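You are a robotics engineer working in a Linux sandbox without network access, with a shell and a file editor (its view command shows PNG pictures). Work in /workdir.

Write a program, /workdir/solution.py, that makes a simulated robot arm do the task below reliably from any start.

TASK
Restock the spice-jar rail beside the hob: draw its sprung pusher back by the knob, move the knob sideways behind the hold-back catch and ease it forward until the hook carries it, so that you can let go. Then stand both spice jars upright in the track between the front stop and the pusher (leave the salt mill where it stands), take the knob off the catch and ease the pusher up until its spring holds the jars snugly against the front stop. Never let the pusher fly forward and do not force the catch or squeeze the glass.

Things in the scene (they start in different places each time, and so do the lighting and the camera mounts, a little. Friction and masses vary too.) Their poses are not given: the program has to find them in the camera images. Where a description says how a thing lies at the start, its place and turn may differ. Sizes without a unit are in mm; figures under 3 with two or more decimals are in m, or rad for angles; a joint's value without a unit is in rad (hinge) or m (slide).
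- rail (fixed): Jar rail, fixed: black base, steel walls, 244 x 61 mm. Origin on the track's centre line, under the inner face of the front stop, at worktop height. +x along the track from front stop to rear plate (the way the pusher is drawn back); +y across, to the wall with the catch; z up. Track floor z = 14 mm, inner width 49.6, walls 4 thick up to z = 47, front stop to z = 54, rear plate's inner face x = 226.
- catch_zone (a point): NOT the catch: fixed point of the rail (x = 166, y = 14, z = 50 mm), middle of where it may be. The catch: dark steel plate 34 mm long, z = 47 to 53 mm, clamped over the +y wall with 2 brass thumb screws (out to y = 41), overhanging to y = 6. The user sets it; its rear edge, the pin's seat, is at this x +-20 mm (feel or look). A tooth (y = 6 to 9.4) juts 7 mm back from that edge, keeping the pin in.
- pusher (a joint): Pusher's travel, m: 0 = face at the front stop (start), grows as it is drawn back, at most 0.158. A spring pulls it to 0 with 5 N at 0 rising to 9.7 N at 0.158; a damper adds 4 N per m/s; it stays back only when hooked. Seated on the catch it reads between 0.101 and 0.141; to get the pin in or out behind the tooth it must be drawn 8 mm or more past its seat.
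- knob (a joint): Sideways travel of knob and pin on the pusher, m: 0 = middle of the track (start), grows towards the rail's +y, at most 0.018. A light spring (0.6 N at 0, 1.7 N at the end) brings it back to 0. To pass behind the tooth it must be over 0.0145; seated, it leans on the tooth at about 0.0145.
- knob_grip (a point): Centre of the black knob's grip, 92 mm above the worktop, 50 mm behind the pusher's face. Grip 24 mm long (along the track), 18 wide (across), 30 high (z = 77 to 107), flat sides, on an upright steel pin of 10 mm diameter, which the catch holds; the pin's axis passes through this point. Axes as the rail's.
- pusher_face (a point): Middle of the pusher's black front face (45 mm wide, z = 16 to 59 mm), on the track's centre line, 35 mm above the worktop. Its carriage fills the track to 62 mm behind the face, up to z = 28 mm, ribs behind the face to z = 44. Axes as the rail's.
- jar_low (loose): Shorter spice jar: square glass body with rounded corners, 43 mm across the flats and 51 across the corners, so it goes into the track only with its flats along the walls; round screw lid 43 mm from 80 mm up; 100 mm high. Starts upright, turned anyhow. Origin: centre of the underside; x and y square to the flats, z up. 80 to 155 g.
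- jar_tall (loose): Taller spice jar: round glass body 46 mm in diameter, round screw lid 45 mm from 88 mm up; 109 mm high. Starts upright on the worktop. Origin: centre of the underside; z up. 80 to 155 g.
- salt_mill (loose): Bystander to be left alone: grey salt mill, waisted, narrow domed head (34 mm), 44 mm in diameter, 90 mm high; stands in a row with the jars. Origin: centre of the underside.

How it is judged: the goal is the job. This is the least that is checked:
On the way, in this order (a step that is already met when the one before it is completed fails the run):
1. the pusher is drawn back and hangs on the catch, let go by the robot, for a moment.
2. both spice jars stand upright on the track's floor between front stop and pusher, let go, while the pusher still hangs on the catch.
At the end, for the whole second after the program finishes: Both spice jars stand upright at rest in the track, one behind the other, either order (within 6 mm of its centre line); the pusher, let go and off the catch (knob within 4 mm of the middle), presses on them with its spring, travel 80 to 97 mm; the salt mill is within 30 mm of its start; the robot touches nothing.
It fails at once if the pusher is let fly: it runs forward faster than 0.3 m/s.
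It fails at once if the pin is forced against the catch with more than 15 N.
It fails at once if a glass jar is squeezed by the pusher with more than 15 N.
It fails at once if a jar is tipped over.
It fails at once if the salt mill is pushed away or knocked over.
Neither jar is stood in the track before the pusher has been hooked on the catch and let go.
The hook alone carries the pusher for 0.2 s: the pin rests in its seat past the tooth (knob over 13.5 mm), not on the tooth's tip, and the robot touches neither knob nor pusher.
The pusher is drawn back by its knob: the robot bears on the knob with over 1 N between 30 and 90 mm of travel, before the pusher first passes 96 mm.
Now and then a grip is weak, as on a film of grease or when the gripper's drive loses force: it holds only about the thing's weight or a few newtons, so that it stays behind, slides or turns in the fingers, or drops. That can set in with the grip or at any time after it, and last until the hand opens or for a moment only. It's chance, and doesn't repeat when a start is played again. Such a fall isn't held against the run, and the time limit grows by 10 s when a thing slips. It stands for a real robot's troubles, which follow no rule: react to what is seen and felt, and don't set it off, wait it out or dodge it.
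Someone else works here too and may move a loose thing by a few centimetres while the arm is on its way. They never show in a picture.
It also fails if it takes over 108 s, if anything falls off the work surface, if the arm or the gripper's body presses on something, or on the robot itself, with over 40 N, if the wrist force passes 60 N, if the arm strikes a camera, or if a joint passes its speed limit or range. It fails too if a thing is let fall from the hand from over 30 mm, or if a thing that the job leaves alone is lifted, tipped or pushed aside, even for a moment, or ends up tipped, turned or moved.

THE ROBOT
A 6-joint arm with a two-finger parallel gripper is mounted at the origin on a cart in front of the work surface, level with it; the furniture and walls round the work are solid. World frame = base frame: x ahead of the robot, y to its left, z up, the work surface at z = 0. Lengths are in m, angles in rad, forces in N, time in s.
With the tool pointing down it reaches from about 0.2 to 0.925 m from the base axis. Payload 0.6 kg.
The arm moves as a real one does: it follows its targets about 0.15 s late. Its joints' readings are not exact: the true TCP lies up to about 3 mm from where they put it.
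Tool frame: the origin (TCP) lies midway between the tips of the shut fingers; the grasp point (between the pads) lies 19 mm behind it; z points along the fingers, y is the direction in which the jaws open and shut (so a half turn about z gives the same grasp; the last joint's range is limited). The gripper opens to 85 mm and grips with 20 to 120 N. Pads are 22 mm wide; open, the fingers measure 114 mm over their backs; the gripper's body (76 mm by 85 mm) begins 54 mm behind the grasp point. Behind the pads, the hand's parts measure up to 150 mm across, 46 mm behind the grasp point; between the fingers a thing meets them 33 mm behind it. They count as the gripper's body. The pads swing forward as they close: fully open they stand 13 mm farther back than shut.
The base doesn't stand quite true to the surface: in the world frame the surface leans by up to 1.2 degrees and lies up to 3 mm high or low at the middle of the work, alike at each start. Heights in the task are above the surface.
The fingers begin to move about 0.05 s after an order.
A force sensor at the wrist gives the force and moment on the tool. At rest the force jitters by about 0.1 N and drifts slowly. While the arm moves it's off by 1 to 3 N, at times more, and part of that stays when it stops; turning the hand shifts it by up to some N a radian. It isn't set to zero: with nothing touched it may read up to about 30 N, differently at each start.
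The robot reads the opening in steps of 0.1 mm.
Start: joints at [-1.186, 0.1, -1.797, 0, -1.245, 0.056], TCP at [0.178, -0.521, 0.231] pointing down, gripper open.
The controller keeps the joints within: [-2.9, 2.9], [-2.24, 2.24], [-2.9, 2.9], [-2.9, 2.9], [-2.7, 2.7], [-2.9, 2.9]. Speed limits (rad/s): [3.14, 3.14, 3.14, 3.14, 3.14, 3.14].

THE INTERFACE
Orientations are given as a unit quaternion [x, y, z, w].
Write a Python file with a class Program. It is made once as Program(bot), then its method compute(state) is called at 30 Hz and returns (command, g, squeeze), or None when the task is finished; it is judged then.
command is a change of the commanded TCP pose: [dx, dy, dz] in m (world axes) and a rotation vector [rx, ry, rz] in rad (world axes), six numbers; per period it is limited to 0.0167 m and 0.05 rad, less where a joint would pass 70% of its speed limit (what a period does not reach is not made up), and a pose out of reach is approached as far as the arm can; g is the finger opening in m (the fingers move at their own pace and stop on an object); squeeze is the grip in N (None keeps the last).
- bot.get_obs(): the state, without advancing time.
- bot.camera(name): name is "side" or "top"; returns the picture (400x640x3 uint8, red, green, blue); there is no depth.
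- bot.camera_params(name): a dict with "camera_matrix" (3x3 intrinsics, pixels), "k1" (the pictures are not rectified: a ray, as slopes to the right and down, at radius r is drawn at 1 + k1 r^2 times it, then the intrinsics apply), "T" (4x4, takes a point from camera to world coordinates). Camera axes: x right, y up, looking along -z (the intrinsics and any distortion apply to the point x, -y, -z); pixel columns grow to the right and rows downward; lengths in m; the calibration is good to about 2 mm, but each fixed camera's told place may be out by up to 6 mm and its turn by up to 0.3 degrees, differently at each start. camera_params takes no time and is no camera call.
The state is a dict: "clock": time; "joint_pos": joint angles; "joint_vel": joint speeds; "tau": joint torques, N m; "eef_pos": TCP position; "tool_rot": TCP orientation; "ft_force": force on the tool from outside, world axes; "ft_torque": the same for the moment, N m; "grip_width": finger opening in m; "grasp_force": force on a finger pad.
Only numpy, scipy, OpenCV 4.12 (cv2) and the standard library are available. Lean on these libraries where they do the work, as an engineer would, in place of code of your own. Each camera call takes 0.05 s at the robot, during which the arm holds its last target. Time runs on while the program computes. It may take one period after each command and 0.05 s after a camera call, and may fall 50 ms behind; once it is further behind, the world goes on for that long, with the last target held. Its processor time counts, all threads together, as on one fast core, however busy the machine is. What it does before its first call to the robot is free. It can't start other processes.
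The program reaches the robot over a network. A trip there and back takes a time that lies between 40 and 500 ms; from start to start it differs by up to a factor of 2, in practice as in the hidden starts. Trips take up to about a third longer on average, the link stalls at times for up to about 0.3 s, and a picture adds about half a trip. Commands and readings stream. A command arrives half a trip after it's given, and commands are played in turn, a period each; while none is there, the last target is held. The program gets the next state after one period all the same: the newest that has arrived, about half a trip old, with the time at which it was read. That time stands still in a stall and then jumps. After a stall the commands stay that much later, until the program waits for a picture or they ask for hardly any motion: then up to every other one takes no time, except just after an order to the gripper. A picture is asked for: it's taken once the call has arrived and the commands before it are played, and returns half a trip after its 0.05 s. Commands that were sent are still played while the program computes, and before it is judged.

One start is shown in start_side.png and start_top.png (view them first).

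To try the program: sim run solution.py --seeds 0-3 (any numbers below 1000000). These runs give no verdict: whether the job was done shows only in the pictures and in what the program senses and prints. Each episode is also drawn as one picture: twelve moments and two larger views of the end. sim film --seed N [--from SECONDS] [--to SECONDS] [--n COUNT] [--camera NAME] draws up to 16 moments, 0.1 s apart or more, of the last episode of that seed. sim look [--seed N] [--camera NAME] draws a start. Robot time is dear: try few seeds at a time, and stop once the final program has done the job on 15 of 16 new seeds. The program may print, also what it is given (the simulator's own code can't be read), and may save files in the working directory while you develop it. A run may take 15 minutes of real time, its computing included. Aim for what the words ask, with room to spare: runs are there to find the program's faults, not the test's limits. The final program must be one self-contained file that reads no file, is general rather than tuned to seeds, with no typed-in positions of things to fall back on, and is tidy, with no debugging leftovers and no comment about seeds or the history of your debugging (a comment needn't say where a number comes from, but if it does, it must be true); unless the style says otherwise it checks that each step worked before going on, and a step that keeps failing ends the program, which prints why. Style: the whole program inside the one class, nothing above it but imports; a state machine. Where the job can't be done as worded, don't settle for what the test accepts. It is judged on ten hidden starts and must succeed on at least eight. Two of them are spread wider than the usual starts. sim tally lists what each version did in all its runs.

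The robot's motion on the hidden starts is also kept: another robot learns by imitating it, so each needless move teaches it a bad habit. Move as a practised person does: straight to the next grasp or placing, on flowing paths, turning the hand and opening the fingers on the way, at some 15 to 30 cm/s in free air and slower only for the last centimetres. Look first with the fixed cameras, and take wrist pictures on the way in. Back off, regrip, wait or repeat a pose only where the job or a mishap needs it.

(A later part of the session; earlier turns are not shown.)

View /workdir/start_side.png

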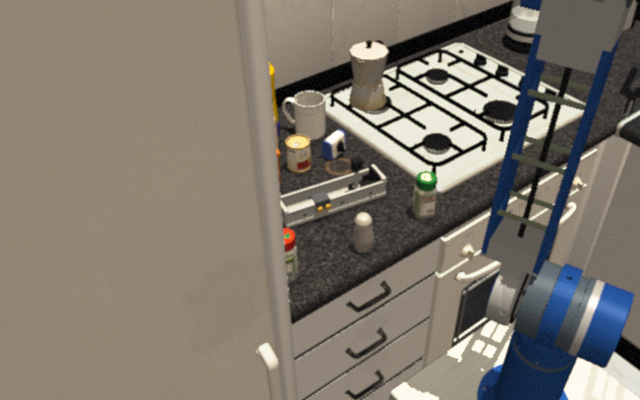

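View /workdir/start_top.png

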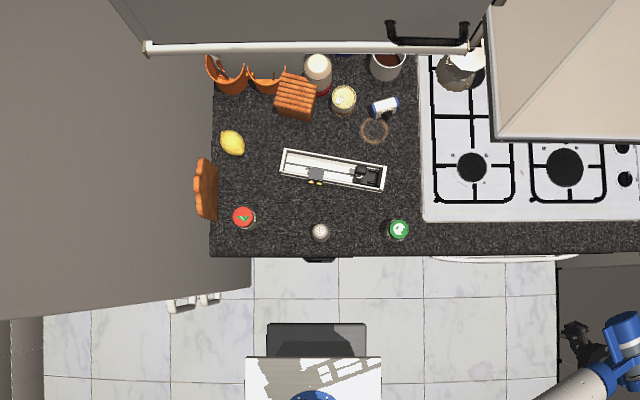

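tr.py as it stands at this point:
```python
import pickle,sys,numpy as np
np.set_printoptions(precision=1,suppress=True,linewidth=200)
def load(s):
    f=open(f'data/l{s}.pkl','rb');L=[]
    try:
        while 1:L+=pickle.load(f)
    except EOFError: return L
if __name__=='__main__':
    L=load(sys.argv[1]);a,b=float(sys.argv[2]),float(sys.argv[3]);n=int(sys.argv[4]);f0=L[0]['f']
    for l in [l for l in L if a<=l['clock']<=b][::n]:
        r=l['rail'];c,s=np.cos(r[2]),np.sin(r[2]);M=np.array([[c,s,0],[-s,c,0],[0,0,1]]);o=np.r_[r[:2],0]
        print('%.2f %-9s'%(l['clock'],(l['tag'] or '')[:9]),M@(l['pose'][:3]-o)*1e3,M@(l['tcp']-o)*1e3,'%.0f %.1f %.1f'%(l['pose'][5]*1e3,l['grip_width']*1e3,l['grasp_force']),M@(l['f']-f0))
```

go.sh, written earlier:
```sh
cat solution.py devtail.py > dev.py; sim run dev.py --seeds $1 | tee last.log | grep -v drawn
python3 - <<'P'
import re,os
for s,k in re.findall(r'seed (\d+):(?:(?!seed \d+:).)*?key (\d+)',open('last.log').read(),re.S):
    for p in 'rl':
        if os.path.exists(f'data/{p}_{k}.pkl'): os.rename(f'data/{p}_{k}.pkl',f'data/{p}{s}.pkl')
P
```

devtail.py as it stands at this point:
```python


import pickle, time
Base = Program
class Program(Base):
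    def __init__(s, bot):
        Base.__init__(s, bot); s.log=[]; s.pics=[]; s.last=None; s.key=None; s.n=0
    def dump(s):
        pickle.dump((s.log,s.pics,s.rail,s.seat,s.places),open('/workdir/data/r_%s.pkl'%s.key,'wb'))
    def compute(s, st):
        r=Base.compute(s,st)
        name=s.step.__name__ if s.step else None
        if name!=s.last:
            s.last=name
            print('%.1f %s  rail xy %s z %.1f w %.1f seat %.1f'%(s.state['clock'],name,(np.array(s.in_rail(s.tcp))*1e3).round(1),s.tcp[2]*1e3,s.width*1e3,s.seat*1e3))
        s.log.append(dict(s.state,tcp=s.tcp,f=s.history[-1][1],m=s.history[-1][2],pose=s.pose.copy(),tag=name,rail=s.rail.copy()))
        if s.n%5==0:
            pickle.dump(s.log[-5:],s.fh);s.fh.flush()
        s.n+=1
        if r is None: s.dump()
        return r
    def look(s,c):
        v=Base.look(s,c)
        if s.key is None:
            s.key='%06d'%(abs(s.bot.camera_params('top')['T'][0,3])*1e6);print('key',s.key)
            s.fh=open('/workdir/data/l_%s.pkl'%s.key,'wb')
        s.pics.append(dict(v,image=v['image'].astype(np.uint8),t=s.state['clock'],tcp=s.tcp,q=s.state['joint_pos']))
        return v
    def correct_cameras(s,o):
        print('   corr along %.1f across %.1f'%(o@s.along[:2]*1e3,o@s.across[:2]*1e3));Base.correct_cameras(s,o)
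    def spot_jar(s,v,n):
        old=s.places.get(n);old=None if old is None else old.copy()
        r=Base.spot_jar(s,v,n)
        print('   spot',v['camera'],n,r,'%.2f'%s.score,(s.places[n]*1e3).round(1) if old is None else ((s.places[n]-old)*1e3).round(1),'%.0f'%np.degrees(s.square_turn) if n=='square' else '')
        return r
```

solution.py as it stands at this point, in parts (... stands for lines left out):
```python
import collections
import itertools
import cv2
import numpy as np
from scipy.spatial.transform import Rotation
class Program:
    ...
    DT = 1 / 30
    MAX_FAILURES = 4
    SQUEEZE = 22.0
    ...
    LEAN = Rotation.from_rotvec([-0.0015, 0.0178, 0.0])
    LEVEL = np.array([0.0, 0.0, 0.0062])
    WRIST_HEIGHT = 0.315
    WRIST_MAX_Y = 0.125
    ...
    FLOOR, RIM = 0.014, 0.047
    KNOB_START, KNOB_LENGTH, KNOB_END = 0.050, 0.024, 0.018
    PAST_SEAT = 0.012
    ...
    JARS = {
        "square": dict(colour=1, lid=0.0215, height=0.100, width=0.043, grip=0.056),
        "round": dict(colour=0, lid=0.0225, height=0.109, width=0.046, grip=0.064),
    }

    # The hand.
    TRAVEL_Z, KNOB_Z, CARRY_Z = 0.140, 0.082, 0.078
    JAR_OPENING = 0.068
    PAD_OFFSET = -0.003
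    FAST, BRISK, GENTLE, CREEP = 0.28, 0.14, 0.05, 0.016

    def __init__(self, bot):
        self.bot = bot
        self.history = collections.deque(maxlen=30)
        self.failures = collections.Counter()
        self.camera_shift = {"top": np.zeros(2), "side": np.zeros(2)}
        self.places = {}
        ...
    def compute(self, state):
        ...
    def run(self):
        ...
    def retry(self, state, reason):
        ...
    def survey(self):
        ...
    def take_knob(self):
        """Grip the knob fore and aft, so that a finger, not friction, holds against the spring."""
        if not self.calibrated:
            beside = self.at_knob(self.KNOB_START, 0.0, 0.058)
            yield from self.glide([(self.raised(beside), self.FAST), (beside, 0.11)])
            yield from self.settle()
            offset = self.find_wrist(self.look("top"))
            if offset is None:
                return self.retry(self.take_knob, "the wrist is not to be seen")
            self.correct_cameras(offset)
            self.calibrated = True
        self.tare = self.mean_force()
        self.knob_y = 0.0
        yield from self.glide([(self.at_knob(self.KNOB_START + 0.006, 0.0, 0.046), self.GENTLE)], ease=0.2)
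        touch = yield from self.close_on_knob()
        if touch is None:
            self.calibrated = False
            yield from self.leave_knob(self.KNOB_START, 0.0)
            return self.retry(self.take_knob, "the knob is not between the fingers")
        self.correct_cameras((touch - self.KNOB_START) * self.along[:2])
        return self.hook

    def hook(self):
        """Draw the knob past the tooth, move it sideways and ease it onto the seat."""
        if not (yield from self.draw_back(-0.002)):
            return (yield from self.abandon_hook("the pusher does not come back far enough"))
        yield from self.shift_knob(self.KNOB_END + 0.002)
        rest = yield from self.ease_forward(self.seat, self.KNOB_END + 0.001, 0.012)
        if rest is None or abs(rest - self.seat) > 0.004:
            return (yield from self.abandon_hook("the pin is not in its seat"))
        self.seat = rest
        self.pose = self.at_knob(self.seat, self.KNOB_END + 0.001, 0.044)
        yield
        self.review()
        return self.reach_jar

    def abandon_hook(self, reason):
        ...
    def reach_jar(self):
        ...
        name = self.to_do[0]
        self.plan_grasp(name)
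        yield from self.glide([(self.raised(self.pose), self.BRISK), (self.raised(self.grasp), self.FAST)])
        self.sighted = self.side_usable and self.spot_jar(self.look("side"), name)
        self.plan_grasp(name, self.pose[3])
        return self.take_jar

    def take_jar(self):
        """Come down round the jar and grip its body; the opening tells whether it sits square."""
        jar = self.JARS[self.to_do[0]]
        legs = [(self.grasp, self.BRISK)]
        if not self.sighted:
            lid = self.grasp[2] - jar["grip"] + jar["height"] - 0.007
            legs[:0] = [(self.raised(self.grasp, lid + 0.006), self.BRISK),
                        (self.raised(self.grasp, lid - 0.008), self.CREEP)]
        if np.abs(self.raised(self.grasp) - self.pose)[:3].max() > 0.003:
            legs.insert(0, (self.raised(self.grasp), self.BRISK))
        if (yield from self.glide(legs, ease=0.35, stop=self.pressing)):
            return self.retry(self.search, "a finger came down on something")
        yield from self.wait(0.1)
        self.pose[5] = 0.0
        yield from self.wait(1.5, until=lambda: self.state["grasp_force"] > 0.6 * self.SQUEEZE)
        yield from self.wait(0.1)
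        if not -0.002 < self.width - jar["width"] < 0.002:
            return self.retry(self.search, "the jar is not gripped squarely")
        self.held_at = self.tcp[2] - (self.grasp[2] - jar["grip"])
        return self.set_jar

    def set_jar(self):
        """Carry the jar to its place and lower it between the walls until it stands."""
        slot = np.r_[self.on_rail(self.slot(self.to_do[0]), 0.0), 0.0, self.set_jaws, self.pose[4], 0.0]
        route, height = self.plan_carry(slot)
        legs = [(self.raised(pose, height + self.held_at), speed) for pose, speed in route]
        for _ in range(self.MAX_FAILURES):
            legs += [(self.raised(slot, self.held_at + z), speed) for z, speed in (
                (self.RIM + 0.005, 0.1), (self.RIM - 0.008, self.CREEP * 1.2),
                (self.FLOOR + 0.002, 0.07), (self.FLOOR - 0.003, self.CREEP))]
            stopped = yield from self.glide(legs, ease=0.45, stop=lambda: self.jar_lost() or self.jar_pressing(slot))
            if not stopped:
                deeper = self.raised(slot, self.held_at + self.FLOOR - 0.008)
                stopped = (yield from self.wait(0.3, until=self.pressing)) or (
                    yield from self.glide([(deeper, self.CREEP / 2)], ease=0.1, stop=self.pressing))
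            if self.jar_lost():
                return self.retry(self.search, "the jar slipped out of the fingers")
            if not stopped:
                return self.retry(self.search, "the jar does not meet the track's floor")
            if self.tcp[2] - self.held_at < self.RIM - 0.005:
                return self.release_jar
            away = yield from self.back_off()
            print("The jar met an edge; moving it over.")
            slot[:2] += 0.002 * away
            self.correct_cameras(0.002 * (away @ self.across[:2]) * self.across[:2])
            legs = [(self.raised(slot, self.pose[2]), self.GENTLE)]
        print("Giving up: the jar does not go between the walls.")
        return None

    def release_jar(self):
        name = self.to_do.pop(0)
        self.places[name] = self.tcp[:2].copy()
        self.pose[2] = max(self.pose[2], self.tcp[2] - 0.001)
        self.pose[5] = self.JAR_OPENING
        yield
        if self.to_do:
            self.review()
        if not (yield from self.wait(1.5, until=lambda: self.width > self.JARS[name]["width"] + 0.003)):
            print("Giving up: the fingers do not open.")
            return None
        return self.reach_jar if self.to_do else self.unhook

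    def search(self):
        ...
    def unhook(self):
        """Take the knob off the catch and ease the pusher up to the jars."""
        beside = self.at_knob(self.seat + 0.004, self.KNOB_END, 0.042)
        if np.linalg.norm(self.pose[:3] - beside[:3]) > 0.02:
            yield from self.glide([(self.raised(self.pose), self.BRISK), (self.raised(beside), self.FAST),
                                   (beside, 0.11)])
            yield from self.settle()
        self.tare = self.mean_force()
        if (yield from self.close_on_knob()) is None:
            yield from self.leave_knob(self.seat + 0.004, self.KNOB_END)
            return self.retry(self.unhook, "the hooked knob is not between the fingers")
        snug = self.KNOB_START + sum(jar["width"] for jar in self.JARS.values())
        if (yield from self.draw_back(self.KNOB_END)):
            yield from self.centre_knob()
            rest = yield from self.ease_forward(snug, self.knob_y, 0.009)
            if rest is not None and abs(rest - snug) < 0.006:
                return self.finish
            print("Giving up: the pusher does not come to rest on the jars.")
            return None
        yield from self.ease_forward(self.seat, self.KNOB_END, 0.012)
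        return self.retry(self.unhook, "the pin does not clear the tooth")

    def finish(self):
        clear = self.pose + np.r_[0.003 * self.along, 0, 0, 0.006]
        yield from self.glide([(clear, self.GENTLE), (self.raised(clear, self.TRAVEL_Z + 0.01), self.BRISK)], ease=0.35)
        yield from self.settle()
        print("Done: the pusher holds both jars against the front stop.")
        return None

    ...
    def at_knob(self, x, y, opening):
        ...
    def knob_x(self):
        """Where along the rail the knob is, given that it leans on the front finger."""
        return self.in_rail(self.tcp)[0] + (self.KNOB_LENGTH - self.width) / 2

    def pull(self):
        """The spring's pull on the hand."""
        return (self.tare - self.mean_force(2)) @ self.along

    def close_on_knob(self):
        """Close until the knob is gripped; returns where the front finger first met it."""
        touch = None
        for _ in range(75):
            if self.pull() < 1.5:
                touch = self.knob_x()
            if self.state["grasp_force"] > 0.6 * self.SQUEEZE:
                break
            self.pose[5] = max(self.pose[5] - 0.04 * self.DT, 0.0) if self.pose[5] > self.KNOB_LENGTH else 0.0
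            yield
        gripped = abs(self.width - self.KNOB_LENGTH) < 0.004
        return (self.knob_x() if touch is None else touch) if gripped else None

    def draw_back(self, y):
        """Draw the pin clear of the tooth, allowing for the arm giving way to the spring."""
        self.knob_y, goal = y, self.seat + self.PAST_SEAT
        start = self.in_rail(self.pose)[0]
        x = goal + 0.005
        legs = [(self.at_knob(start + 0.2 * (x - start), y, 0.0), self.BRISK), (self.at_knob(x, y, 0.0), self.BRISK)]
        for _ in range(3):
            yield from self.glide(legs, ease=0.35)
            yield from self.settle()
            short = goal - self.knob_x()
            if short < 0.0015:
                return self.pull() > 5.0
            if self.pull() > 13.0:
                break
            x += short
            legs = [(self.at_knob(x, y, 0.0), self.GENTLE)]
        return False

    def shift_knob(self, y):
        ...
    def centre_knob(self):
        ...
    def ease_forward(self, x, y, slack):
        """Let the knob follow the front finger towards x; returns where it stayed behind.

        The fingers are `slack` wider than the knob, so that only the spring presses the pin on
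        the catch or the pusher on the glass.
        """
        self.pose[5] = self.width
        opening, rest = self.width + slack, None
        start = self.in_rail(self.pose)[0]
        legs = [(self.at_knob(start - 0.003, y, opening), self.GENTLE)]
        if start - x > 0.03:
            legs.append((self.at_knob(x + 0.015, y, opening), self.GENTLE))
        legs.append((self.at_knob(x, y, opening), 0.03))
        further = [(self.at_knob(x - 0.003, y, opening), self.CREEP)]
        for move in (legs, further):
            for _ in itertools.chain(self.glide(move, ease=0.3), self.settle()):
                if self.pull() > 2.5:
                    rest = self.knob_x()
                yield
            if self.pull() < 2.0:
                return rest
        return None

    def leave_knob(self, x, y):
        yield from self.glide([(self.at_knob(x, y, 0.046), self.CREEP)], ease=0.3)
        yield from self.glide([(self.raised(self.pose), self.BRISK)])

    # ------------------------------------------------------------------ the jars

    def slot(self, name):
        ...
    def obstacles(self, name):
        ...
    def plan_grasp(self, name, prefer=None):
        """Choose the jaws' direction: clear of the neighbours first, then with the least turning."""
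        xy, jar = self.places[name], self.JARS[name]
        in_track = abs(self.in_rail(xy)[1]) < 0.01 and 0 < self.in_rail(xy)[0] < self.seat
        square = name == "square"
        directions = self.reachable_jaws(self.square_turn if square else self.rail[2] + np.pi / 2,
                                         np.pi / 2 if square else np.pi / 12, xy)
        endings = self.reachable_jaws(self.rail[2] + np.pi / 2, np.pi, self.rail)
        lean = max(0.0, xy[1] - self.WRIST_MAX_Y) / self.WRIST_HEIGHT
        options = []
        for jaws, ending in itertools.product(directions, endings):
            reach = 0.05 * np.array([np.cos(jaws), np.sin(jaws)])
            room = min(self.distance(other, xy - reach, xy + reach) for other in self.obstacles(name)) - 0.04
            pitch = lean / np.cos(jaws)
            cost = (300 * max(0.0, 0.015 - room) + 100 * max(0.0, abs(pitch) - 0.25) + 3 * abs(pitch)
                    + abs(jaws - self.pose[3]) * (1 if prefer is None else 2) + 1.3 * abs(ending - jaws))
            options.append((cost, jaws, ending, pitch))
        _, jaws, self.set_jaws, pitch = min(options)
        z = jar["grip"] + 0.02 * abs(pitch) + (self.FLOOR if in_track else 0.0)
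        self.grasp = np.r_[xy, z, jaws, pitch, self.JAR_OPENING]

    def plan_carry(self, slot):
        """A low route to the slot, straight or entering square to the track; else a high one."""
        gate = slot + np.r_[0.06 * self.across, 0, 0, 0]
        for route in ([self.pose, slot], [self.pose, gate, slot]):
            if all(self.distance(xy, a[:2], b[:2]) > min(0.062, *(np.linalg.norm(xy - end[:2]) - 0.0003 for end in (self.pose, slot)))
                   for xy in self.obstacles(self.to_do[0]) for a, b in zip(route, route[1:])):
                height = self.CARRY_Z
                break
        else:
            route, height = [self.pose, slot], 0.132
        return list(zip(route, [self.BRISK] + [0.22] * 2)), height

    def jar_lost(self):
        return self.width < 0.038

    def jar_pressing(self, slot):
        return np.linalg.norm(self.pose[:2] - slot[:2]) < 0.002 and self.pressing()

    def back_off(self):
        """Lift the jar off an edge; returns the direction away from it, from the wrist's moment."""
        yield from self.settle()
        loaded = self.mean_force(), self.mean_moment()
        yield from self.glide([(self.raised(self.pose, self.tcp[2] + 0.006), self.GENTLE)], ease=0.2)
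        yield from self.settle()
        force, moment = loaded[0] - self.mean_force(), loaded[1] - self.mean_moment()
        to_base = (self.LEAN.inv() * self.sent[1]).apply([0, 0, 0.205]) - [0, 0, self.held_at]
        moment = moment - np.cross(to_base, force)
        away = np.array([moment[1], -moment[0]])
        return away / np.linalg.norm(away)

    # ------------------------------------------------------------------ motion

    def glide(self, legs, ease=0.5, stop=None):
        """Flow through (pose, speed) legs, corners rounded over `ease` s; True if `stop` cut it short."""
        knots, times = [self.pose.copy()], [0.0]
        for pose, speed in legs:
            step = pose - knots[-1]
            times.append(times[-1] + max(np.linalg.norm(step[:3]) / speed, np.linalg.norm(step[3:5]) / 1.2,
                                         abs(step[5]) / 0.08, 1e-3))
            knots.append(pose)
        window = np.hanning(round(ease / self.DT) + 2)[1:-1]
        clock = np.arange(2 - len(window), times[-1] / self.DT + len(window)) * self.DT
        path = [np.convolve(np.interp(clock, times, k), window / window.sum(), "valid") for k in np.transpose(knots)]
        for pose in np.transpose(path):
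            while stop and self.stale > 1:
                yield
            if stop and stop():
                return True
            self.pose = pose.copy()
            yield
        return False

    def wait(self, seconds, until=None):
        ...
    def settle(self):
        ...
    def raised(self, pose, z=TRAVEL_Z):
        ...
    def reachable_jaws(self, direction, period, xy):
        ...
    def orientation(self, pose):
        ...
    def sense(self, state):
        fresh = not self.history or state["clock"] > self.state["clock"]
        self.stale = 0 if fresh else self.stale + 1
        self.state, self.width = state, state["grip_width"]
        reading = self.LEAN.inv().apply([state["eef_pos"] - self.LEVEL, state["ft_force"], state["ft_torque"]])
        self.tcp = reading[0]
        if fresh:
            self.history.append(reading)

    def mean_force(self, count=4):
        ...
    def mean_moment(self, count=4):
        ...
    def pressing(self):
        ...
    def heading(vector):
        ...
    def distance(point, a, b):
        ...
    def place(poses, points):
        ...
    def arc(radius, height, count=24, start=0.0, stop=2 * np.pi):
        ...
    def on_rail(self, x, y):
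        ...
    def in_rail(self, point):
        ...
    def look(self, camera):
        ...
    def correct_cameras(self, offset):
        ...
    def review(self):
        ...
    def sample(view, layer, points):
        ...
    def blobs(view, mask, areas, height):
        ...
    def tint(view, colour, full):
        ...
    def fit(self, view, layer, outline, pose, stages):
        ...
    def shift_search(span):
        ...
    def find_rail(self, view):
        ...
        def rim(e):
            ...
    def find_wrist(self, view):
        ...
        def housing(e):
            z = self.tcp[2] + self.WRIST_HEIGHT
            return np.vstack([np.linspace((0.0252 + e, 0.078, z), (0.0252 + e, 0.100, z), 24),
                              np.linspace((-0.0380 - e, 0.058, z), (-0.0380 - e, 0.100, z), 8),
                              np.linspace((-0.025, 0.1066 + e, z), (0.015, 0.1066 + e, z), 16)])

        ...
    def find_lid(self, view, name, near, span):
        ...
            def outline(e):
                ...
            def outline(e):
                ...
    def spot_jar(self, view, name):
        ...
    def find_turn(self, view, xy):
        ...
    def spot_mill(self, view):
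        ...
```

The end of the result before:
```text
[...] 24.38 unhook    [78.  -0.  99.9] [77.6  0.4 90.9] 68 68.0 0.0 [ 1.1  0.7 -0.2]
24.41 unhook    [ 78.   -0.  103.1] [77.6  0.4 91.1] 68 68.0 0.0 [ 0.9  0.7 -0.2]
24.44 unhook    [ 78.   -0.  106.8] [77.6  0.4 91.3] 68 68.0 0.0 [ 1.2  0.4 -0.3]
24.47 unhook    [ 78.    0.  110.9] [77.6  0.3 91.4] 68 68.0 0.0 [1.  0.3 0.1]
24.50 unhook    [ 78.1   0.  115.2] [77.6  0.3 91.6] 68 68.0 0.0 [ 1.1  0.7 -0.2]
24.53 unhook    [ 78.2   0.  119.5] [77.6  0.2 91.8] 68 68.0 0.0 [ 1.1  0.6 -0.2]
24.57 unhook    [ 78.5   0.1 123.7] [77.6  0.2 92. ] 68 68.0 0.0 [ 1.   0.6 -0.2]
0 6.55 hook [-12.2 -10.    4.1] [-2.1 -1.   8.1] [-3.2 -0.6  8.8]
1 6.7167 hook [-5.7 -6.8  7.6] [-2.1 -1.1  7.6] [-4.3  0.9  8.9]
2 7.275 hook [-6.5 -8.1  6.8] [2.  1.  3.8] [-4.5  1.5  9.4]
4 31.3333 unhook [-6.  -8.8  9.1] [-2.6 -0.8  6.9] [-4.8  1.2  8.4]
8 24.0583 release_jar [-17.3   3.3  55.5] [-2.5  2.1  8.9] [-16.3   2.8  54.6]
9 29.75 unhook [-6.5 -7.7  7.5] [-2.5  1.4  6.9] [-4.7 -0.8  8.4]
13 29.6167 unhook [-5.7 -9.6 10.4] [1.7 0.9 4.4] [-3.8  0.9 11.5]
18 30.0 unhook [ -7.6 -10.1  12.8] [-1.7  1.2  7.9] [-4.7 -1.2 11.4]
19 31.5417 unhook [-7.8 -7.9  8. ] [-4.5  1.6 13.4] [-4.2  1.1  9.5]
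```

```bash
cd /workdir; python3 tr.py 8 20.3 22.0 1; echo; python3 tr.py 9 19.9 20.9 2;  python3 tr.py 9 22.8 24 3; sim film --seed 8 --from 20.6 --to 24.4 --n 12 --camera side
```

```text
20.31 take_jar  [ 92.  126.8  64. ] [ 91.9 127.2  72.9] 68 68.0 0.0 [0.3 0.5 0.7]
20.33 take_jar  [ 92.  126.8  64. ] [ 91.9 127.3  70.8] 0 68.0 0.0 [-0.  -0.   0.1]
20.37 take_jar  [ 92.  126.8  64. ] [ 91.9 127.4  68.6] 0 68.0 0.0 [ 0.5 -0.1 -0. ]
20.40 take_jar  [ 92.  126.8  64. ] [ 91.9 127.4  67.1] 0 68.0 0.0 [ 0.3  0.7 -0. ]
20.42 take_jar  [ 92.  126.8  64. ] [ 91.9 127.3  66.6] 0 68.0 0.0 [ 1.2  0.9 -0.3]
20.48 take_jar  [ 92.  126.8  64. ] [ 91.9 127.   65.5] 0 68.0 0.0 [ 1.   1.  -0.4]
20.50 take_jar  [ 92.  126.8  64. ] [ 91.9 126.9  65.4] 0 68.0 0.0 [1.2 0.8 0.1]
20.52 take_jar  [ 92.  126.8  64. ] [ 91.8 126.7  65.4] 0 68.0 0.0 [ 0.9  0.8 -0.2]
20.52 take_jar  [ 92.  126.8  64. ] [ 91.8 126.7  65.4] 0 68.0 0.0 [ 0.9  0.8 -0.2]
20.52 take_jar  [ 92.  126.8  64. ] [ 91.8 126.7  65.4] 0 68.0 0.0 [ 0.9  0.8 -0.2]
20.52 take_jar  [ 92.  126.8  64. ] [ 91.8 126.7  65.4] 0 68.0 0.0 [ 0.9  0.8 -0.2]
20.52 take_jar  [ 92.  126.8  64. ] [ 91.8 126.7  65.4] 0 68.0 0.0 [ 0.9  0.8 -0.2]
20.52 take_jar  [ 92.  126.8  64. ] [ 91.8 126.7  65.4] 0 68.0 0.0 [ 0.9  0.8 -0.2]
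20.73 take_jar  [ 92.  126.8  64. ] [ 91.5 125.9  65.5] 0 44.6 21.6 [1.5 0.4 4.9]
20.77 take_jar  [ 92.  126.8  64. ] [ 91.5 125.9  65.6] 0 44.6 21.8 [1.4 0.3 4.5]
20.81 take_jar  [ 92.  126.8  64. ] [ 91.5 125.9  65.6] 0 44.6 21.8 [1.6 0.4 4.6]
20.84 set_jar   [ 92.  126.8  64. ] [ 91.5 125.9  65.6] 0 44.6 21.8 [1.5 0.5 4.6]
20.87 set_jar   [ 92.  126.8  64.2] [ 91.5 125.9  65.6] 0 44.6 21.8 [1.5 0.2 4.6]
20.90 set_jar   [ 92.  126.8  64.5] [ 91.5 126.   65.5] 0 44.4 23.7 [ 0.9 -0.2  0.9]
20.92 set_jar   [ 92.  126.8  65.2] [ 91.5 126.   65.5] 0 44.4 23.7 [ 1.  -0.1  1.3]
20.95 set_jar   [ 92.  126.8  66.3] [ 91.5 126.   65.4] 0 44.6 18.3 [ 0.9 -0.5 -0.2]
20.98 set_jar   [ 92.  126.8  68.1] [ 91.5 126.2  65.3] 0 45.1 5.7 [0.6 0.6 0.3]
21.03 set_jar   [ 92.  126.8  70.4] [ 91.5 126.5  65. ] 0 44.8 2.4 [ 1.   0.1 -0.3]
21.07 set_jar   [ 92.  126.8  73.3] [ 91.5 126.6  65. ] 0 44.8 2.5 [1.2 0.1 0.2]
21.11 set_jar   [ 92.  126.8  76.9] [ 91.5 126.6  65. ] 0 44.8 2.7 [ 1.1 -0.1  0.3]
21.13 set_jar   [ 92.  126.8  80.8] [ 91.5 126.6  65. ] 0 44.7 3.4 [ 1.1 -0.2  0.3]
21.17 set_jar   [ 92.  126.8  85.2] [ 91.5 126.6  65. ] 0 44.7 3.8 [ 1.  -0.2  0.5]
21.21 set_jar   [ 92.  126.8  89.7] [ 91.5 126.6  65. ] 0 44.7 4.0 [ 1.2 -0.3  0.2]
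21.23 set_jar   [ 92.  126.8  94.3] [ 91.5 126.6  65. ] 0 44.7 4.0 [ 1.1 -0.2  0.2]
21.26 set_jar   [ 92.  126.8  99. ] [ 91.5 126.6  65. ] 0 44.7 4.0 [ 1.1 -0.3  0.1]
21.30 set_jar   [ 92.  126.8 103.7] [ 91.5 126.9  65. ] 0 44.7 4.2 [ 1.1 -0.2 -0.1]
21.32 set_jar   [ 92.  126.8 108.3] [ 91.5 127.1  65. ] 0 44.7 4.2 [ 1.   0.  -0.3]
21.35 set_jar   [ 92.  126.8 113. ] [ 91.6 127.5  65.3] 0 44.7 4.2 [ 1.4  0.2 -1. ]
21.41 set_jar   [ 92.  126.8 117.6] [ 91.7 128.2  66.9] 0 44.7 3.9 [ 0.9 -0.1 -1.1]
21.44 set_jar   [ 92.  126.6 122.2] [ 91.7 128.3  68.8] 0 44.7 3.9 [ 1.2 -0.  -1.2]
21.48 set_jar   [ 91.9 126.1 126.5] [ 91.6 128.2  71.3] 0 44.7 4.0 [ 0.3  0.2 -0.9]
21.51 set_jar   [ 91.8 125.  130.5] [ 91.6 128.1  74.4] 0 44.6 4.0 [-0.   1.2 -1.2]
21.54 set_jar   [ 91.6 123.3 134. ] [ 91.6 128.1  77.9] 0 44.6 4.0 [ 1.4  1.3 -0.2]
21.57 set_jar   [ 91.3 120.6 137. ] [ 91.5 128.   81.9] 0 44.0 25.8 [ 0.5  1.2 -2.1]
21.59 set_jar   [ 90.9 117.  139.4] [ 91.5 127.9  84. ] 0 44.0 25.8 [ 1.3  1.6 -2.5]
21.62 set_jar   [ 90.4 112.5 141.1] [ 91.4 127.7  88.3] 0 44.0 25.8 [ 1.2  0.5 -2.6]
21.68 set_jar   [ 89.8 107.  142.3] [ 91.3 127.3  95.3] 0 44.0 25.8 [ 1.5  0.2 -1.3]
21.70 set_jar   [ 89.1 100.9 143. ] [ 91.2 127.2  98.9] 0 44.0 25.8 [ 1.2  1.3 -1.8]
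21.73 set_jar   [ 88.4  94.1 143.4] [ 91.2 127.  102.4] 0 44.0 25.8 [ 1.2  1.4 -2.2]
21.74 set_jar   [ 87.6  87.1 143.5] [ 91.1 126.9 104.8] 0 44.0 25.8 [ 0.7  1.  -2. ]
21.81 set_jar   [ 86.8  79.8 143.6] [ 91.  126.7 114.2] 0 44.0 25.8 [ 1.2  0.2 -1.9]
21.83 set_jar   [ 86.   72.5 143.6] [ 91.  126.6 117.6] 0 44.0 25.8 [ 1.5  0.9 -1.9]
21.88 set_jar   [ 85.2  65.2 143.6] [ 90.8 126.  123.1] 0 44.0 25.8 [ 1.6  2.2 -0.8]
21.91 set_jar   [ 84.4  58.  143.6] [ 90.6 125.1 127.3] 0 44.0 25.8 [ 1.5  1.9 -1.4]
21.94 set_jar   [ 83.6  50.7 143.6] [ 90.4 123.6 131.1] 0 44.0 25.8 [ 0.6  1.6 -0.5]
21.95 set_jar   [ 82.8  43.4 143.5] [ 90.3 123.1 132. ] 0 44.0 25.8 [ 0.6  1.8 -1.1]
21.98 set_jar   [ 82.   36.2 143.5] [ 90.2 121.4 134.5] 0 44.0 25.8 [ 0.7  1.7 -1.9]

19.92 take_jar  [110.5 186.4  64. ] [109.9 186.8  66.2] 0 68.0 0.0 [ 0.9  3.3 -0.4]
19.98 take_jar  [110.5 186.4  64. ] [109.9 186.5  65.4] 0 68.0 0.0 [1.6 3.4 0.1]
20.05 take_jar  [110.5 186.4  64. ] [109.9 186.1  65.4] 0 64.5 0.0 [ 1.7  2.9 -0.4]
20.12 take_jar  [110.5 186.4  64. ] [109.9 185.9  65.4] 0 53.7 0.0 [ 1.5  3.2 -0.2]
20.18 take_jar  [110.5 186.4  64. ] [109.9 185.9  65.4] 0 45.0 12.5 [2.1 4.7 8.1]
20.23 take_jar  [110.5 186.4  64. ] [109.9 185.9  65.6] 0 44.5 21.9 [1.5 4.4 6.5]
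20.32 set_jar   [110.5 186.4  64. ] [109.9 185.9  65.6] 0 44.5 21.9 [1.6 4.5 6.6]
20.38 set_jar   [110.5 186.4  64.5] [109.9 185.9  65.6] 0 44.5 21.9 [1.4 4.6 6.7]
20.43 set_jar   [110.5 186.4  66.3] [109.9 185.9  65.6] 0 44.5 21.9 [1.5 4.5 6.7]
20.52 set_jar   [110.5 186.4  70.4] [109.9 185.9  65.6] 0 44.5 21.9 [1.4 4.7 6.6]
20.59 set_jar   [110.5 186.4  76.9] [109.9 185.9  65.6] 0 44.5 21.9 [1.5 4.5 6.7]
20.66 set_jar   [110.5 186.4  85.2] [109.9 185.9  65.6] 0 44.5 22.0 [1.3 3.5 2.5]
20.71 set_jar   [110.5 186.4  94.3] [109.9 186.2  65.8] 0 44.5 22.7 [ 1.6  3.2 -1.9]
20.78 set_jar   [110.5 186.4 103.7] [109.9 187.4  67.6] 0 44.5 22.7 [ 1.3  3.3 -2.5]
20.83 set_jar   [110.5 186.4 113. ] [109.9 187.9  70.5] 0 44.5 22.7 [ 1.9  3.1 -2.3]
20.86 set_jar   [110.5 186.2 122.2] [109.9 187.9  72.6] 0 44.5 22.7 [ 2.   3.1 -2.2]
20.86 set_jar   [110.5 186.2 122.2] [109.9 187.9  72.6] 0 44.5 22.7 [ 2.   3.1 -2.2]
22.82 set_jar   [ 78.   -0.  106.6] [ 77.6  -0.1 115.7] 0 44.5 22.7 [ 1.2  3.5 -1.3]
22.92 set_jar   [ 78.   -0.  103.4] [ 77.5  -0.3 113.6] 0 44.5 22.7 [ 1.9  3.5 -1.7]
23.02 set_jar   [78.  -0.  98.2] [ 77.4  -0.3 111.4] 0 44.5 22.7 [ 1.3  3.  -1.3]
23.10 set_jar   [78.  -0.  91.7] [ 77.4  -0.3 109.8] 0 44.5 22.7 [ 1.1  3.2 -0.5]
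23.22 set_jar   [78.  -0.  85.7] [ 77.4  -0.3 106.8] 0 44.5 22.7 [ 1.2  3.5 -1.3]
23.32 set_jar   [78.  -0.  81.5] [ 77.4  -0.4 102.9] 0 44.5 22.7 [ 1.3  3.1 -1.3]
23.43 set_jar   [78.  -0.  79.1] [77.4 -0.3 96.8] 0 44.5 22.7 [ 1.2  3.3 -1.4]
23.52 set_jar   [78.  -0.  77.7] [77.4 -0.1 90.9] 0 44.5 22.7 [ 1.3  2.9 -0.9]
23.62 set_jar   [78.  -0.  76.9] [77.4  0.  85.4] 0 44.5 22.7 [ 1.5  2.8 -1.7]
23.72 set_jar   [78.  -0.  76.6] [77.4  0.  81.8] 0 44.5 22.7 [ 1.5  3.1 -1.5]
23.82 set_jar   [78.  -0.  76.6] [77.4 -0.1 79.8] 0 44.5 22.7 [ 1.5  3.4 -1.5]
23.92 release_j [78.  -0.  78.7] [77.3 -0.2 79.7] 68 44.5 23.3 [2.1 6.1 6.2]
picture: /workdir/pics/part_1_8.png
```

```bash
cd /workdir; python3 - <<'E'
import re
s=open('solution.py').read()
def between(a,b,new):
    global s
    i=s.index(a);j=s.index(b,i);s=s[:i]+new+s[j:]
def rep(a,b):
    global s
    assert a in s,a
    s=s.replace(a,b)

rep("""    FAST, BRISK, GENTLE, CREEP = 0.28, 0.14, 0.05, 0.016
""","""    FAST, BRISK, GENTLE, CREEP = 0.28, 0.15, 0.05, 0.024
    MAX_LEAD = 0.009
""")
rep("""        self.correct_cameras((touch - self.KNOB_START) * self.along[:2])
""","""        self.correct_cameras((np.clip(self.KNOB_START, *touch) - self.KNOB_START) * self.along[:2])
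""")
rep("""        if rest is None or abs(rest - self.seat) > 0.004:
            return (yield from self.abandon_hook("the pin is not in its seat"))
        self.seat = rest
""","""        if not self.rests_at(rest, self.seat, 0.0035):
            return (yield from self.abandon_hook("the pin is not in its seat"))
        self.seat = np.clip(self.seat, *rest)
""")
rep("if rest is not None and abs(rest - snug) < 0.006:","if self.rests_at(rest, snug, 0.005):")
between("    def take_jar(self):","    def release_jar(self):",'''    def take_jar(self):
        """Come down round the jar and grip its body; the opening tells whether it sits square."""
        jar = self.JARS[self.to_do[0]]
        ground = self.grasp[2] - self.grip_height
        legs = [(self.grasp, self.BRISK)]
        if not self.sighted:
            lid = ground + jar["height"] - 0.007
            legs[:0] = [(self.raised(self.grasp, lid + 0.006), self.BRISK),
                        (self.raised(self.grasp, lid - 0.010), self.CREEP * 0.7)]
        if np.linalg.norm((self.grasp - self.pose)[:2]) > 0.003:
            legs.insert(0, (self.raised(self.grasp), self.BRISK))
        if (yield from self.glide(legs, ease=0.35, stop=self.pressing)):
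            return self.retry(self.search, "a finger came down on something")
        yield from self.wait(0.1)
        self.pose[5] = 0.0
        yield from self.wait(1.5, until=lambda: self.state["grasp_force"] > 0.8 * self.SQUEEZE)
        yield from self.wait(0.06)
        self.held_at, self.held_width, self.slipped = self.tcp[2] - ground, self.width, False
        if abs(self.width - jar["width"]) > 0.0025 or self.slipping():
            return self.retry(self.search, "the jar is not gripped squarely and firmly")
        return self.set_jar

    def set_jar(self):
        """Carry the jar to its place and lower it between the walls until it stands."""
        slot = np.r_[self.on_rail(self.slot(self.to_do[0]), 0.0), 0.0, self.set_jaws, self.pose[4], 0.0]
        legs = self.plan_carry(slot)

        def trouble():
            if self.slipping() and self.over_free_worktop() or self.jar_lost():
                return True
            return np.linalg.norm((self.pose - slot)[:2]) < 0.002 and self.pressing()

        for _ in range(self.MAX_FAILURES):
            touched = yield from self.lower(legs, slot, self.RIM + 0.004, self.FLOOR, trouble)
            if self.jar_lost():
                return self.retry(self.search, "the jar slipped out of the fingers")
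            if self.slipped and self.over_free_worktop():
                return self.retry(self.put_down, "the jar slips in the fingers")
            if not touched or self.tcp[2] - self.held_at < self.RIM - 0.005:
                return self.release_jar if touched or self.slipped else self.retry(
                    self.search, "the jar does not meet the track's floor")
            print("The jar met an edge; moving it over.")
            away = yield from self.back_off()
            slot[:2] += 0.002 * away
            self.correct_cameras(0.002 * (away @ self.across[:2]) * self.across[:2])
            legs = [(self.raised(slot, self.pose[2]), self.GENTLE)]
        print("Giving up: the jar does not go between the walls.")
        return None

    def put_down(self):
        """Stand a slipping jar on the worktop below the hand, to take it afresh."""
        yield from self.settle()
        if not self.jar_lost():
            yield from self.lower([], self.pose, 0.004, 0.0, lambda: self.pressing() or self.jar_lost())
            self.pose[2] = max(self.pose[2], self.tcp[2] - 0.001)
        return self.search

''')
rep("""        z = jar["grip"] + 0.02 * abs(pitch) + (self.FLOOR if in_track else 0.0)
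        self.grasp = np.r_[xy, z, jaws, pitch, self.JAR_OPENING]
""","""        self.grip_height = jar["grip"] + 0.02 * abs(pitch)
        self.grasp = np.r_[xy, self.grip_height + (self.FLOOR if in_track else 0.0), jaws, pitch, self.JAR_OPENING]
""")
rep("""        return list(zip(route, [self.BRISK] + [0.22] * 2)), height
""","""        speeds = self.BRISK, self.CARRY, self.CARRY
        return [(self.raised(pose, self.held_at + height), speed) for pose, speed in zip(route, speeds)]
""")
rep("FAST, BRISK, GENTLE, CREEP = 0.28, 0.15,","FAST, CARRY, BRISK, GENTLE, CREEP = 0.28, 0.22, 0.15,")
between("    def jar_lost(self):","    def back_off(self):",'''    def over_free_worktop(self):
        """Whether the held jar could be stood down just where the hand is going."""
        x, y = self.in_rail(self.pose)
        near = [np.linalg.norm(xy - self.pose[:2]) < 0.065 for xy in self.obstacles(self.to_do[0])]
        unmoved = np.linalg.norm((self.pose - self.grasp)[:2]) < 0.005
        return abs(y) > 0.05 and unmoved or (y > 0.07 or x < -0.04 or x > 0.265) and not any(near)

    def slipping(self):
        """Whether the grip has gone slack, or the pads have moved to another part of the jar."""
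        self.slipped |= self.state["grasp_force"] < 0.5 * self.SQUEEZE or abs(self.width - self.held_width) > 0.00035
        return self.slipped

    def jar_lost(self):
        return self.width < 0.038

    def lower(self, legs, spot, first, floor, stop):
        """Follow `legs`, then feel the way down at `spot`; True once `stop` holds.

        From the height `first` on, where the jar's underside may meet something, the target
        leads the hand by little, which bounds the force. A jar that slipped may hang lower.
        """
        def too_far_ahead():
            level = self.held_at + first + (0.035 if self.slipped else 0.0)
            return min(self.tcp[2], level) - self.pose[2] > self.MAX_LEAD

        legs = legs + [(self.raised(spot, self.held_at + first), 0.1),
                       (self.raised(spot, self.held_at + floor - 0.0035), self.CREEP)]
        deeper = [(self.raised(spot, self.held_at + floor - 0.008), self.CREEP / 2)]
        return ((yield from self.glide(legs, 0.45, stop, too_far_ahead)) or (yield from self.wait(0.45, stop))
                or (yield from self.glide(deeper, 0.1, stop)) or (yield from self.wait(0.45, stop)))

''')
between("    def close_on_knob(self):","    def draw_back(self, y):",'''    def close_on_knob(self):
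        """Close until the knob is gripped; returns between which two x the front finger met it."""
        free, loaded = -np.inf, None
        for _ in range(75):
            if self.pull() < 1.5:
                free, loaded = self.knob_x(), None
            elif loaded is None:
                loaded = self.knob_x()
            if self.state["grasp_force"] > 0.6 * self.SQUEEZE:
                break
            self.pose[5] = self.pose[5] - 0.04 * self.DT if self.pose[5] > self.KNOB_LENGTH else 0.0
            yield
        gripped = abs(self.width - self.KNOB_LENGTH) < 0.004
        return sorted((free, loaded or self.knob_x())) if gripped else None

''')
rep("return (self.tare - self.mean_force(2)) @ self.along","return (self.tare - self.mean_force(1)) @ self.along")
rep("returns where it stayed behind.","returns between which two x it stayed.")
rep("opening, rest = self.width + slack, None","opening, loaded, free = self.width + slack, np.inf, None")
rep("""                if self.pull() > 2.5:
                    rest = self.knob_x()
                yield
            if self.pull() < 2.0:
                return rest
        return None
""","""                if self.pull() > 2.5:
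                    loaded, free = self.knob_x(), None
                elif free is None:
                    free = self.knob_x()
                yield
            if free is not None:
                return sorted((free, loaded))
        return None

    @staticmethod
    def rests_at(rest, x, tolerance):
        return rest is not None and rest[0] - tolerance < x < rest[1] + tolerance
""")
rep('''    def glide(self, legs, ease=0.5, stop=None):
        """Flow through (pose, speed) legs, corners rounded over `ease` s; True if `stop` cut it short."""
''','''    def glide(self, legs, ease=0.5, stop=lambda: False, hold=lambda: False):
        """Flow through (pose, speed) legs, with the corners rounded over `ease` seconds.

        Pauses while `hold` is true; returns True if `stop` cut it short.
        """
''')
rep("""            while stop and self.stale > 1:
                yield
            if stop and stop():
                return True
""","""            while hold() and not stop():
                yield
            if stop():
                return True
""")
rep("        self.stale = 0 if fresh else self.stale + 1\n","")
rep("0.1066 + e","0.1061 + e") if False else None
open('solution.py','w').write(s)
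d=open('devtail.py').read()
d+='''    def take_jar(s):
        if s.to_do==['round'] and 'square' in s.places:
            xy=s.find_lid(Base.look(s,'top')|{},'square',None,.006) if False else None
        return (yield from Base.take_jar(s))
    def rests_at(s,rest,x,t):
        print('   rest',None if rest is None else ((np.array(rest)-x)*1e3).round(1));return Base.rests_at(rest,x,t)
    def plan_carry(s,slot):
        r=Base.plan_carry(s,slot);print('   carry legs',len(r),'z %.0f'%(1e3*(r[0][0][2]-s.held_at)),'jaws %.0f -> %.0f pitch %.2f'%(np.degrees(s.pose[3]),np.degrees(slot[3]),slot[4]));return r
'''
d=d.replace("xy=s.find_lid(Base.look(s,'top')|{},'square',None,.006) if False else None","""v=Base.look(s,'top');v['eye']=v['eye']-[0,0,.014];xy=s.find_lid(v,'square',None,.006)
            if xy is not None: print('   JAR1 seen minus placed',((np.array(s.in_rail(xy))-s.in_rail(s.places['square']))*1e3).round(1))""")
open('devtail.py','w').write(d)
E
cat > summ.py <<'E'
import re,sys
from tr import *
t=open('last.log').read()
for b in re.split(r'(?m)^(?=seed \d+:)',t)[1:]:
    s=re.match(r'seed (\d+)',b)[1];ls=b.split('\n')
    print(ls[0],re.sub(r'.*limit\): ','',ls[1]))
    print('    ',' | '.join(l.strip() for l in ls[2:] if re.search('corr|rest|JAR1|carry|Done|Giv|Try|edge|Error|Trace',l) ).replace('corr along','').replace('Done: the pusher holds both jars against the front stop.','DONE'))
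    try: L=load(s)
    except Exception: continue
    ev=[]
    for i,l in enumerate(L):
        if i>25 and all(m['pose'][5]==0 for m in L[i-22:i+1]) and l['grasp_force']<15: ev.append((l['tag'],round(l['clock'],1)))
    if ev: print('     WEAK',ev[0],ev[-1])
E
sed -i 's/ | tee last.log | grep -v drawn/ > last.log/' go.sh; echo 'python3 summ.py' >> go.sh; bash go.sh 3,5,6,7,8,10,11,12
```

```text
seed 3: ran (34.31 s) {'wrist_N': 12.44, 'joint_speed': 0.42}; upsets: ['jar_low was moved 25 mm at 2.8 s']
      3.8 across 1.8 |  0.9 across 0.0 | rest [-1.3 -1.2] | carry legs 2 z 78 jaws 96 -> 178 pitch 0.00 | JAR1 seen minus placed [ 2.6 -0.8] | carry legs 3 z 78 jaws 178 -> 178 pitch 0.00 | rest [-0.7 -0.4] | DONE
seed 5: ran (35.62 s, 0.07 s of it while the program computed) {'wrist_N': 13.1, 'joint_speed': 0.42}
      0.5 across -1.4 |  -0.9 across 0.0 | rest [0.9 1.1] | carry legs 2 z 78 jaws 96 -> 173 pitch 0.00 | carry legs 3 z 78 jaws 173 -> 173 pitch 0.00 | rest [-2.  -1.7] | DONE
seed 6: ran (37.71 s) {'wrist_N': 13.39, 'joint_speed': 0.43}
      0.3 across 1.6 |  0.3 across 0.0 | rest [-0.3 -0.2] | carry legs 2 z 78 jaws 12 -> -5 pitch 0.00 | carry legs 2 z 132 jaws 10 -> -5 pitch 0.00 | rest [-0.1 -0. ] | DONE
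seed 7: ran (36.42 s, 0.08 s of it while the program computed) {'wrist_N': 13.64, 'joint_speed': 0.39}
      -1.1 across 0.9 |  -0.7 across 0.0 | rest [1. 1.] | carry legs 2 z 132 jaws 168 -> 172 pitch 0.00 | JAR1 seen minus placed [ 0.6 -0.7] | carry legs 3 z 78 jaws 172 -> 172 pitch 0.00 | rest [-0.7 -0.3] | DONE
seed 8: ran (35.19 s, 0.07 s of it while the program computed) {'wrist_N': 13.94, 'joint_speed': 0.32}; upsets: ['jar_low was moved 16 mm at 5.9 s']
      2.3 across 0.9 |  -0.5 across 0.0 | rest [-0.4 -0.2] | carry legs 2 z 132 jaws 78 -> 1 pitch 0.00 | JAR1 seen minus placed [-1.6  1.6] | carry legs 2 z 78 jaws 1 -> 1 pitch 0.00 | rest [-0.5  0.3] | DONE
seed 10: ran (35.95 s, 0.06 s of it while the program computed) {'wrist_N': 13.41, 'joint_speed': 0.43}
      0.4 across 0.4 |  -2.8 across 0.0 | rest [-0.5 -0.5] | carry legs 3 z 78 jaws 88 -> 171 pitch 0.00 | JAR1 seen minus placed [0.4 0.5] | carry legs 3 z 78 jaws 171 -> 171 pitch 0.00 | rest [-1.5 -1.4] | DONE
seed 11: ran (37.28 s, 0.08 s of it while the program computed) {'wrist_N': 13.7, 'joint_speed': 0.36}
      1.6 across -6.4 |  0.0 across 0.0 | rest [1.2 1.5] | carry legs 2 z 78 jaws 21 -> -11 pitch 0.00 | JAR1 seen minus placed [0.5 0.5] | carry legs 2 z 78 jaws -11 -> -11 pitch 0.00 | rest [-2.3 -1.9] | DONE
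seed 12: ran (35.32 s, 0.07 s of it while the program computed) {'wrist_N': 14.48, 'joint_speed': 0.34}
      -2.5 across -1.0 |  -1.4 across -0.0 | rest [-1.  -0.9] | carry legs 2 z 78 jaws 17 -> -9 pitch 0.00 | JAR1 seen minus placed [0.3 0. ] | carry legs 3 z 78 jaws -9 -> -9 pitch 0.00 | rest [-0.6  0.6] | DONE
```

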